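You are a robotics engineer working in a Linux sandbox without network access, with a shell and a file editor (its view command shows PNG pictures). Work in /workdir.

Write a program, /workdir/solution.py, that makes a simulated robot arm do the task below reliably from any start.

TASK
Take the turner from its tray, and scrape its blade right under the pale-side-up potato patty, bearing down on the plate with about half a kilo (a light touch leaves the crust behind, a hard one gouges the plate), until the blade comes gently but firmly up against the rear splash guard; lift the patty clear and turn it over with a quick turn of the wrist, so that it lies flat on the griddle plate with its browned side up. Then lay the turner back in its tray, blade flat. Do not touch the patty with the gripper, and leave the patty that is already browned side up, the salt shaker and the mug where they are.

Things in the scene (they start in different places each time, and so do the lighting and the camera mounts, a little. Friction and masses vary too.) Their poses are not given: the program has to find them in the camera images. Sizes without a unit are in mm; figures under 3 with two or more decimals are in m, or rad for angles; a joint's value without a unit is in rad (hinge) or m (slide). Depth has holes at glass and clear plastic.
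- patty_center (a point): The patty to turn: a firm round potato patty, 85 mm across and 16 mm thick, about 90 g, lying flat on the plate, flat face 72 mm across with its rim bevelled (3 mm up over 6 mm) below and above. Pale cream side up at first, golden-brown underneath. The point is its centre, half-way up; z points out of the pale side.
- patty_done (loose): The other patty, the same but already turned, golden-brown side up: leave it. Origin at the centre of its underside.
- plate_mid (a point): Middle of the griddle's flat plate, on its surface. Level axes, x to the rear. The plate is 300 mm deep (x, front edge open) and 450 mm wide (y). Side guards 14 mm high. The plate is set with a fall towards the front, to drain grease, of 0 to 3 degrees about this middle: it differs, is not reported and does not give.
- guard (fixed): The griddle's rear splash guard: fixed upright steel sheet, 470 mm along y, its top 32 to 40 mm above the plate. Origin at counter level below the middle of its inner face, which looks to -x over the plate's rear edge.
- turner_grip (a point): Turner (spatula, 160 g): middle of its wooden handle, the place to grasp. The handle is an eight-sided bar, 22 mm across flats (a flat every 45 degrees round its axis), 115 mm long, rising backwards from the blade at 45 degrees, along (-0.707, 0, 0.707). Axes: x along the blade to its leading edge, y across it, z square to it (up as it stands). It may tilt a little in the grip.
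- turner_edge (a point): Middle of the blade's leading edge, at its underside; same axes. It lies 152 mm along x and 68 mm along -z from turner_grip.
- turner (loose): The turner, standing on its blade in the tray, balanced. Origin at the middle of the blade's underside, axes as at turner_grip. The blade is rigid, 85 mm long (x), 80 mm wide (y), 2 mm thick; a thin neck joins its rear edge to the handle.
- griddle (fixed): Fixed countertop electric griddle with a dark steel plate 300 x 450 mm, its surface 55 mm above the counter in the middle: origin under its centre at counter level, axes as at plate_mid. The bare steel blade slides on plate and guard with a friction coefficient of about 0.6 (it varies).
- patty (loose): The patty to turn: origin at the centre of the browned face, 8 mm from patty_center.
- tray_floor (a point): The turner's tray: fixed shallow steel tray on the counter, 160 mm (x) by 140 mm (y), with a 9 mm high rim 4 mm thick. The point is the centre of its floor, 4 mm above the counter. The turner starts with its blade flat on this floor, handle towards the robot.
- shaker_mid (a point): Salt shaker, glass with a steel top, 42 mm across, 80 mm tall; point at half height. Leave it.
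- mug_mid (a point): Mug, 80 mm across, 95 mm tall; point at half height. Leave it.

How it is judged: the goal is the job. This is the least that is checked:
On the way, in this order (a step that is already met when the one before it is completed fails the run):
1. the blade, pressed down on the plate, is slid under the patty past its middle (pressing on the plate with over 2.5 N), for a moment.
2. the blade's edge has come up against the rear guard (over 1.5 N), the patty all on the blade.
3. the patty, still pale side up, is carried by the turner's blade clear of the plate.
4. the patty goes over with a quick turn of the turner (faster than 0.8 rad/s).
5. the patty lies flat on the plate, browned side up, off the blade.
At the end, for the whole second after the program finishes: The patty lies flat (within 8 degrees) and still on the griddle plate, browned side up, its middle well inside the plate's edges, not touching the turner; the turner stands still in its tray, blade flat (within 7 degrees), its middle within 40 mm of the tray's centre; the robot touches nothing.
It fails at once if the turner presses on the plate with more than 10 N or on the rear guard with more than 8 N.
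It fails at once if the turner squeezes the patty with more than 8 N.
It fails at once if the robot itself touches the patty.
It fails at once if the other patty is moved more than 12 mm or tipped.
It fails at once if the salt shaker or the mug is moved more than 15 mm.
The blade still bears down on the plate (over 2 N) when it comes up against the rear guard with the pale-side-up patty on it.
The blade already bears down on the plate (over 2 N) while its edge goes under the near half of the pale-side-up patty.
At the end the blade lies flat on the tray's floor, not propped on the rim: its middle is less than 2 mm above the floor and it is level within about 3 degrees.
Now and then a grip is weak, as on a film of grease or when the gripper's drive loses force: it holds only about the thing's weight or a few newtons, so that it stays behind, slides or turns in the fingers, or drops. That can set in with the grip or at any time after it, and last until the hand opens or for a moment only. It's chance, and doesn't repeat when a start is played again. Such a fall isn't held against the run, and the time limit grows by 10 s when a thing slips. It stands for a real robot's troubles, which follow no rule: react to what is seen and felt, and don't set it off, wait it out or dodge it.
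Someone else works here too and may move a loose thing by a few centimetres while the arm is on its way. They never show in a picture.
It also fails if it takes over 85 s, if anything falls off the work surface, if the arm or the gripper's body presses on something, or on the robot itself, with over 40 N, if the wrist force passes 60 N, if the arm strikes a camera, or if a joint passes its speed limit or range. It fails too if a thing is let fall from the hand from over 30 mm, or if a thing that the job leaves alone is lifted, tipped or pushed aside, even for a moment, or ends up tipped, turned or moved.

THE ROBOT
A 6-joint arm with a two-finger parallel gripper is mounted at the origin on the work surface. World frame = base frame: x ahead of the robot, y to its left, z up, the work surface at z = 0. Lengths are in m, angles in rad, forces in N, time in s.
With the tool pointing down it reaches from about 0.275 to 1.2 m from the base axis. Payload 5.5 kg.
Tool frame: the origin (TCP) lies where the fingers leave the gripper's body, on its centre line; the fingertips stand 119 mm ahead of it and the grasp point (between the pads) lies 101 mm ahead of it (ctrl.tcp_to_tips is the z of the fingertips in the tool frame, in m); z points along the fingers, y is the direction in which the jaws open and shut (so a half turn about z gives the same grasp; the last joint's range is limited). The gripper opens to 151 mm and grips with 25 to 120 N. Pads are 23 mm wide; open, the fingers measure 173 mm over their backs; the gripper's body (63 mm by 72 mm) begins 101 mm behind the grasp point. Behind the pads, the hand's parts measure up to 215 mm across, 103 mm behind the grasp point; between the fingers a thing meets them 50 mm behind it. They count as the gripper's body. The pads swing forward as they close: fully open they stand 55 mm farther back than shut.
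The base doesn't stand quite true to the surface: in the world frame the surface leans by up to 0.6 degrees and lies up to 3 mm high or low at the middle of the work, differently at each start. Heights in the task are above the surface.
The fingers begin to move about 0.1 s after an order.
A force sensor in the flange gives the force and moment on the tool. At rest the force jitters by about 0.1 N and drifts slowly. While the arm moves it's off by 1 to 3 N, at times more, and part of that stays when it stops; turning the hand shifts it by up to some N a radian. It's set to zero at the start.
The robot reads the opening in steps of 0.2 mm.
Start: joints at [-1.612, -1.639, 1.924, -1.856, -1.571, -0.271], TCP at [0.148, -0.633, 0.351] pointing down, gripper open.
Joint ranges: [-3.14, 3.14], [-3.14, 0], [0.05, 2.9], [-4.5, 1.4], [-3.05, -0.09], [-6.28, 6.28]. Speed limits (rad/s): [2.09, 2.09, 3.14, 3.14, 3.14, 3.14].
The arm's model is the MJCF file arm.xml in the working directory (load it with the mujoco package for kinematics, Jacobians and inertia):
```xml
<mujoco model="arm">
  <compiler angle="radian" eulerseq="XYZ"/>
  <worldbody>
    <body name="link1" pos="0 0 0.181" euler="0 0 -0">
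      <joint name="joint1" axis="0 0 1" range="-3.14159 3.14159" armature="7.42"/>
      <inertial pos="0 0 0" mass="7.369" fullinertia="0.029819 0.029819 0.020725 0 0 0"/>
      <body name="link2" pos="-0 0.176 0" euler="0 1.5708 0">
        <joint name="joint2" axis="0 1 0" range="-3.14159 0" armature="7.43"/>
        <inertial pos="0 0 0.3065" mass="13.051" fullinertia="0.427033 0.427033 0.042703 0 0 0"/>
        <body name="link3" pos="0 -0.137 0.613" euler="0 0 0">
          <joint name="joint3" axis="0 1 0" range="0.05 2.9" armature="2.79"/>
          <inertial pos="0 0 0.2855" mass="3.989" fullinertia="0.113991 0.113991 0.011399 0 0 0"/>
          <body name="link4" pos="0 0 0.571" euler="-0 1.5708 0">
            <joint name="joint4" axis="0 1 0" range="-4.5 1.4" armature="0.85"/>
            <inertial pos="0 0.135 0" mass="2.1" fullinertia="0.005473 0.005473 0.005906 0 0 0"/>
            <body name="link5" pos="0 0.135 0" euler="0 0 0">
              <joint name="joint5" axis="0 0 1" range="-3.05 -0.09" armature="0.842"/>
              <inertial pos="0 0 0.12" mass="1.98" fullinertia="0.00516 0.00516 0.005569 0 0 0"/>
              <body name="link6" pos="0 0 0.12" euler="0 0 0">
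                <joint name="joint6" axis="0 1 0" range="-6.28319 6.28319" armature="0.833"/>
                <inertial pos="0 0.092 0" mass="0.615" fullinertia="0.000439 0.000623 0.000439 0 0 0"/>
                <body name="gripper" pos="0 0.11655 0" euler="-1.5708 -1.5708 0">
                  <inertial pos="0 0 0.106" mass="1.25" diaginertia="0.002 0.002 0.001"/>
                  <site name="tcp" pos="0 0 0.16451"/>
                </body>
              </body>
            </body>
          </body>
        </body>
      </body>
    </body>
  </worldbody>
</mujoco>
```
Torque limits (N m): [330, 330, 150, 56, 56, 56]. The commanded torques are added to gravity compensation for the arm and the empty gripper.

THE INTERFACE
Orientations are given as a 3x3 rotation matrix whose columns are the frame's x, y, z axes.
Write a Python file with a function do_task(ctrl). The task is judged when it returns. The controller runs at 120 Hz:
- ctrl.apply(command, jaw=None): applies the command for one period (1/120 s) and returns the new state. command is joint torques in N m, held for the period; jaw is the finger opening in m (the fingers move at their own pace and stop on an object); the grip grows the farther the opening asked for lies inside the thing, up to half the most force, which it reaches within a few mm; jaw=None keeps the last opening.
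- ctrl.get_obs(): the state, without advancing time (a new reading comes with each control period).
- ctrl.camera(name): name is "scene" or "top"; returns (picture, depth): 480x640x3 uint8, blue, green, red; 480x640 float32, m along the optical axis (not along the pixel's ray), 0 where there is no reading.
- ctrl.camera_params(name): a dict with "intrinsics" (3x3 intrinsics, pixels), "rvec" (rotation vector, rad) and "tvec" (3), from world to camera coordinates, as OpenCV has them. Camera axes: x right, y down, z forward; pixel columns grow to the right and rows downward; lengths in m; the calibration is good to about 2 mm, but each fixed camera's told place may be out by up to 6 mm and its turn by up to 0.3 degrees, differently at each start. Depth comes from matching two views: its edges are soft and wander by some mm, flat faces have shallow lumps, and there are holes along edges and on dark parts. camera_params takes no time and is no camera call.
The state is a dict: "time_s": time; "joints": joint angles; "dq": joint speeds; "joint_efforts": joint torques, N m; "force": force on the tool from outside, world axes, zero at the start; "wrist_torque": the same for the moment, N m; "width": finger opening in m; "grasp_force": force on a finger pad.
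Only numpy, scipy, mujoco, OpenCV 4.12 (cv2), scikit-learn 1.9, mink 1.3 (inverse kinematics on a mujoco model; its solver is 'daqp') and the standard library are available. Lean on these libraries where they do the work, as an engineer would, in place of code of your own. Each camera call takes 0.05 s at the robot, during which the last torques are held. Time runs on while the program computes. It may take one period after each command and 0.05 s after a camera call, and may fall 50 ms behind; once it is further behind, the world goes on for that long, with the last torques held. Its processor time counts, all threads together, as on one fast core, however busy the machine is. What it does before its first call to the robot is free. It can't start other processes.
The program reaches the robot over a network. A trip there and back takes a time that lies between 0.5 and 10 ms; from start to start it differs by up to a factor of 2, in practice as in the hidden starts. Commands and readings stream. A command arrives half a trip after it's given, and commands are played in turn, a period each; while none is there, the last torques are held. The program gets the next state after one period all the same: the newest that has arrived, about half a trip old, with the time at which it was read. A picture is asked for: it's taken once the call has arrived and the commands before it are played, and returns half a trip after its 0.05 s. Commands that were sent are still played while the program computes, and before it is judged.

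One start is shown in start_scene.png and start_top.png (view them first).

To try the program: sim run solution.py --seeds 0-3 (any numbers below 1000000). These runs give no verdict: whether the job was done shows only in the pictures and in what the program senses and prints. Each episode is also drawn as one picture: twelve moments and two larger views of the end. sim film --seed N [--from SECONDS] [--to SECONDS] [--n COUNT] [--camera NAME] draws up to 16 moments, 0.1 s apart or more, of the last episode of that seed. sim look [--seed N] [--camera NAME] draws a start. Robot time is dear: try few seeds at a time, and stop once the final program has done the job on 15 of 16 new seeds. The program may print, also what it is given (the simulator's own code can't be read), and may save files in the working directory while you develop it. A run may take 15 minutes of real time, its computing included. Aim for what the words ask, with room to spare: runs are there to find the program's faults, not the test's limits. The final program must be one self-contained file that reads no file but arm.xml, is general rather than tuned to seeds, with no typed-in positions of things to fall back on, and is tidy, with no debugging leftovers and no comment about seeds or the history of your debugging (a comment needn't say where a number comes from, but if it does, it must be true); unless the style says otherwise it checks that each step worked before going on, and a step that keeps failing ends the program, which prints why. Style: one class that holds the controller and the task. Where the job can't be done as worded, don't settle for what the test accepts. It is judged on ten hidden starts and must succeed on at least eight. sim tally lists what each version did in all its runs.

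```bash
cd /workdir; ls -la; sim --help; nproc
```

View /workdir/start_scene.png

View /workdir/start_top.png

```text
total 784
drwxr-xr-x  3 agent agent   4096 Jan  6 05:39 .
drwxr-xr-x 23 root  root    4096 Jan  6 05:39 ..
-rw-r--r--  1 agent agent   1917 Jan  1  1970 arm.xml
drwxr-xr-x  2 agent agent   4096 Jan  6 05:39 pics
-rw-r--r--  1 agent agent 402832 Jan  1  1970 start_scene.png
-rw-r--r--  1 agent agent 380826 Jan  1  1970 start_top.png
usage: sim [-h] {run,look,film,tally} ...

positional arguments:
  {run,look,film,tally}

options:
  -h, --help            show this help message and exit
4
```

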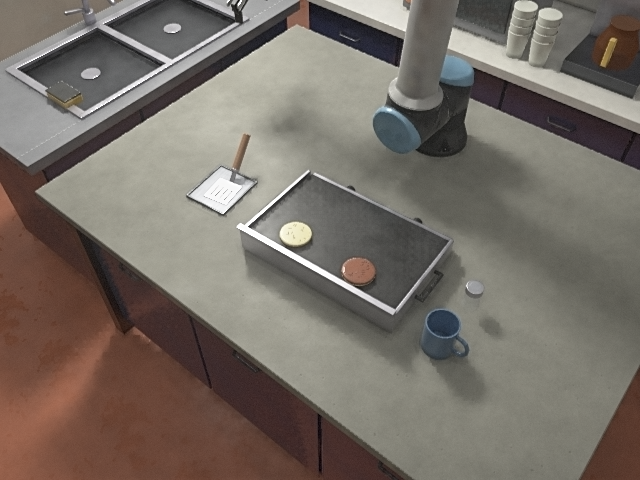

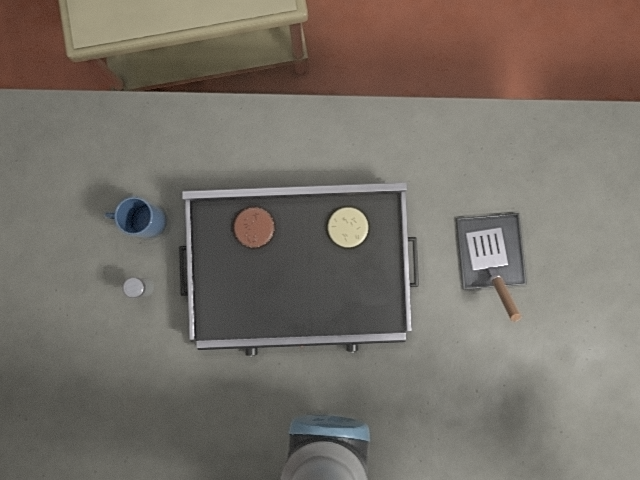

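```bash
cd /workdir; for c in run look film tally; do sim $c --help; done; ls pics; cat arm.xml | head -5; python -c "import matplotlib; print(1)"; for s in 1 2 3 4 5 6; do sim look --seed $s --camera top; done
```

```text
usage: sim run [-h] [--seeds SEEDS] [--film] program

positional arguments:
  program

options:
  -h, --help     show this help message and exit
  --seeds SEEDS
  --film
usage: sim look [-h] [--seed SEED] [--camera CAMERA]

options:
  -h, --help       show this help message and exit
  --seed SEED
  --camera CAMERA
usage: sim film [-h] [--seed SEED] [--from START] [--to STOP] [--n N]
                [--camera CAMERA]

options:
  -h, --help       show this help message and exit
  --seed SEED
  --from START
  --to STOP
  --n N
  --camera CAMERA
usage: sim tally [-h] [program]

positional arguments:
  program

options:
  -h, --help  show this help message and exit
<mujoco model="arm">
  <compiler angle="radian" eulerseq="XYZ"/>
  <worldbody>
    <body name="link1" pos="0 0 0.181" euler="0 0 -0">
      <joint name="joint1" axis="0 0 1" range="-3.14159 3.14159" armature="7.42"/>
picture: /workdir/pics/look_1.png
picture: /workdir/pics/look_2.png
picture: /workdir/pics/look_3.png
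picture: /workdir/pics/look_4.png
picture: /workdir/pics/look_5.png
picture: /workdir/pics/look_6.png
Traceback (most recent call last):
  File "<string>", line 1, in <module>
    import matplotlib; print(1)
    ^^^^^^^^^^^^^^^^^
ModuleNotFoundError: No module named 'matplotlib'
```

```bash
cd /workdir; ls pics; python -c "
import cv2,numpy as np
im=[cv2.imread(f'pics/look_{i}.png') for i in range(1,7)]
print(im[0].shape)
im=[cv2.resize(i,(640,480)) for i in im]
cv2.imwrite('pics/m.png',np.vstack([np.hstack(im[:3]),np.hstack(im[3:])]))"
```

View /workdir/pics/m.png

```text
look_1.png
look_2.png
look_3.png
look_4.png
look_5.png
look_6.png
(480, 640, 3)
```

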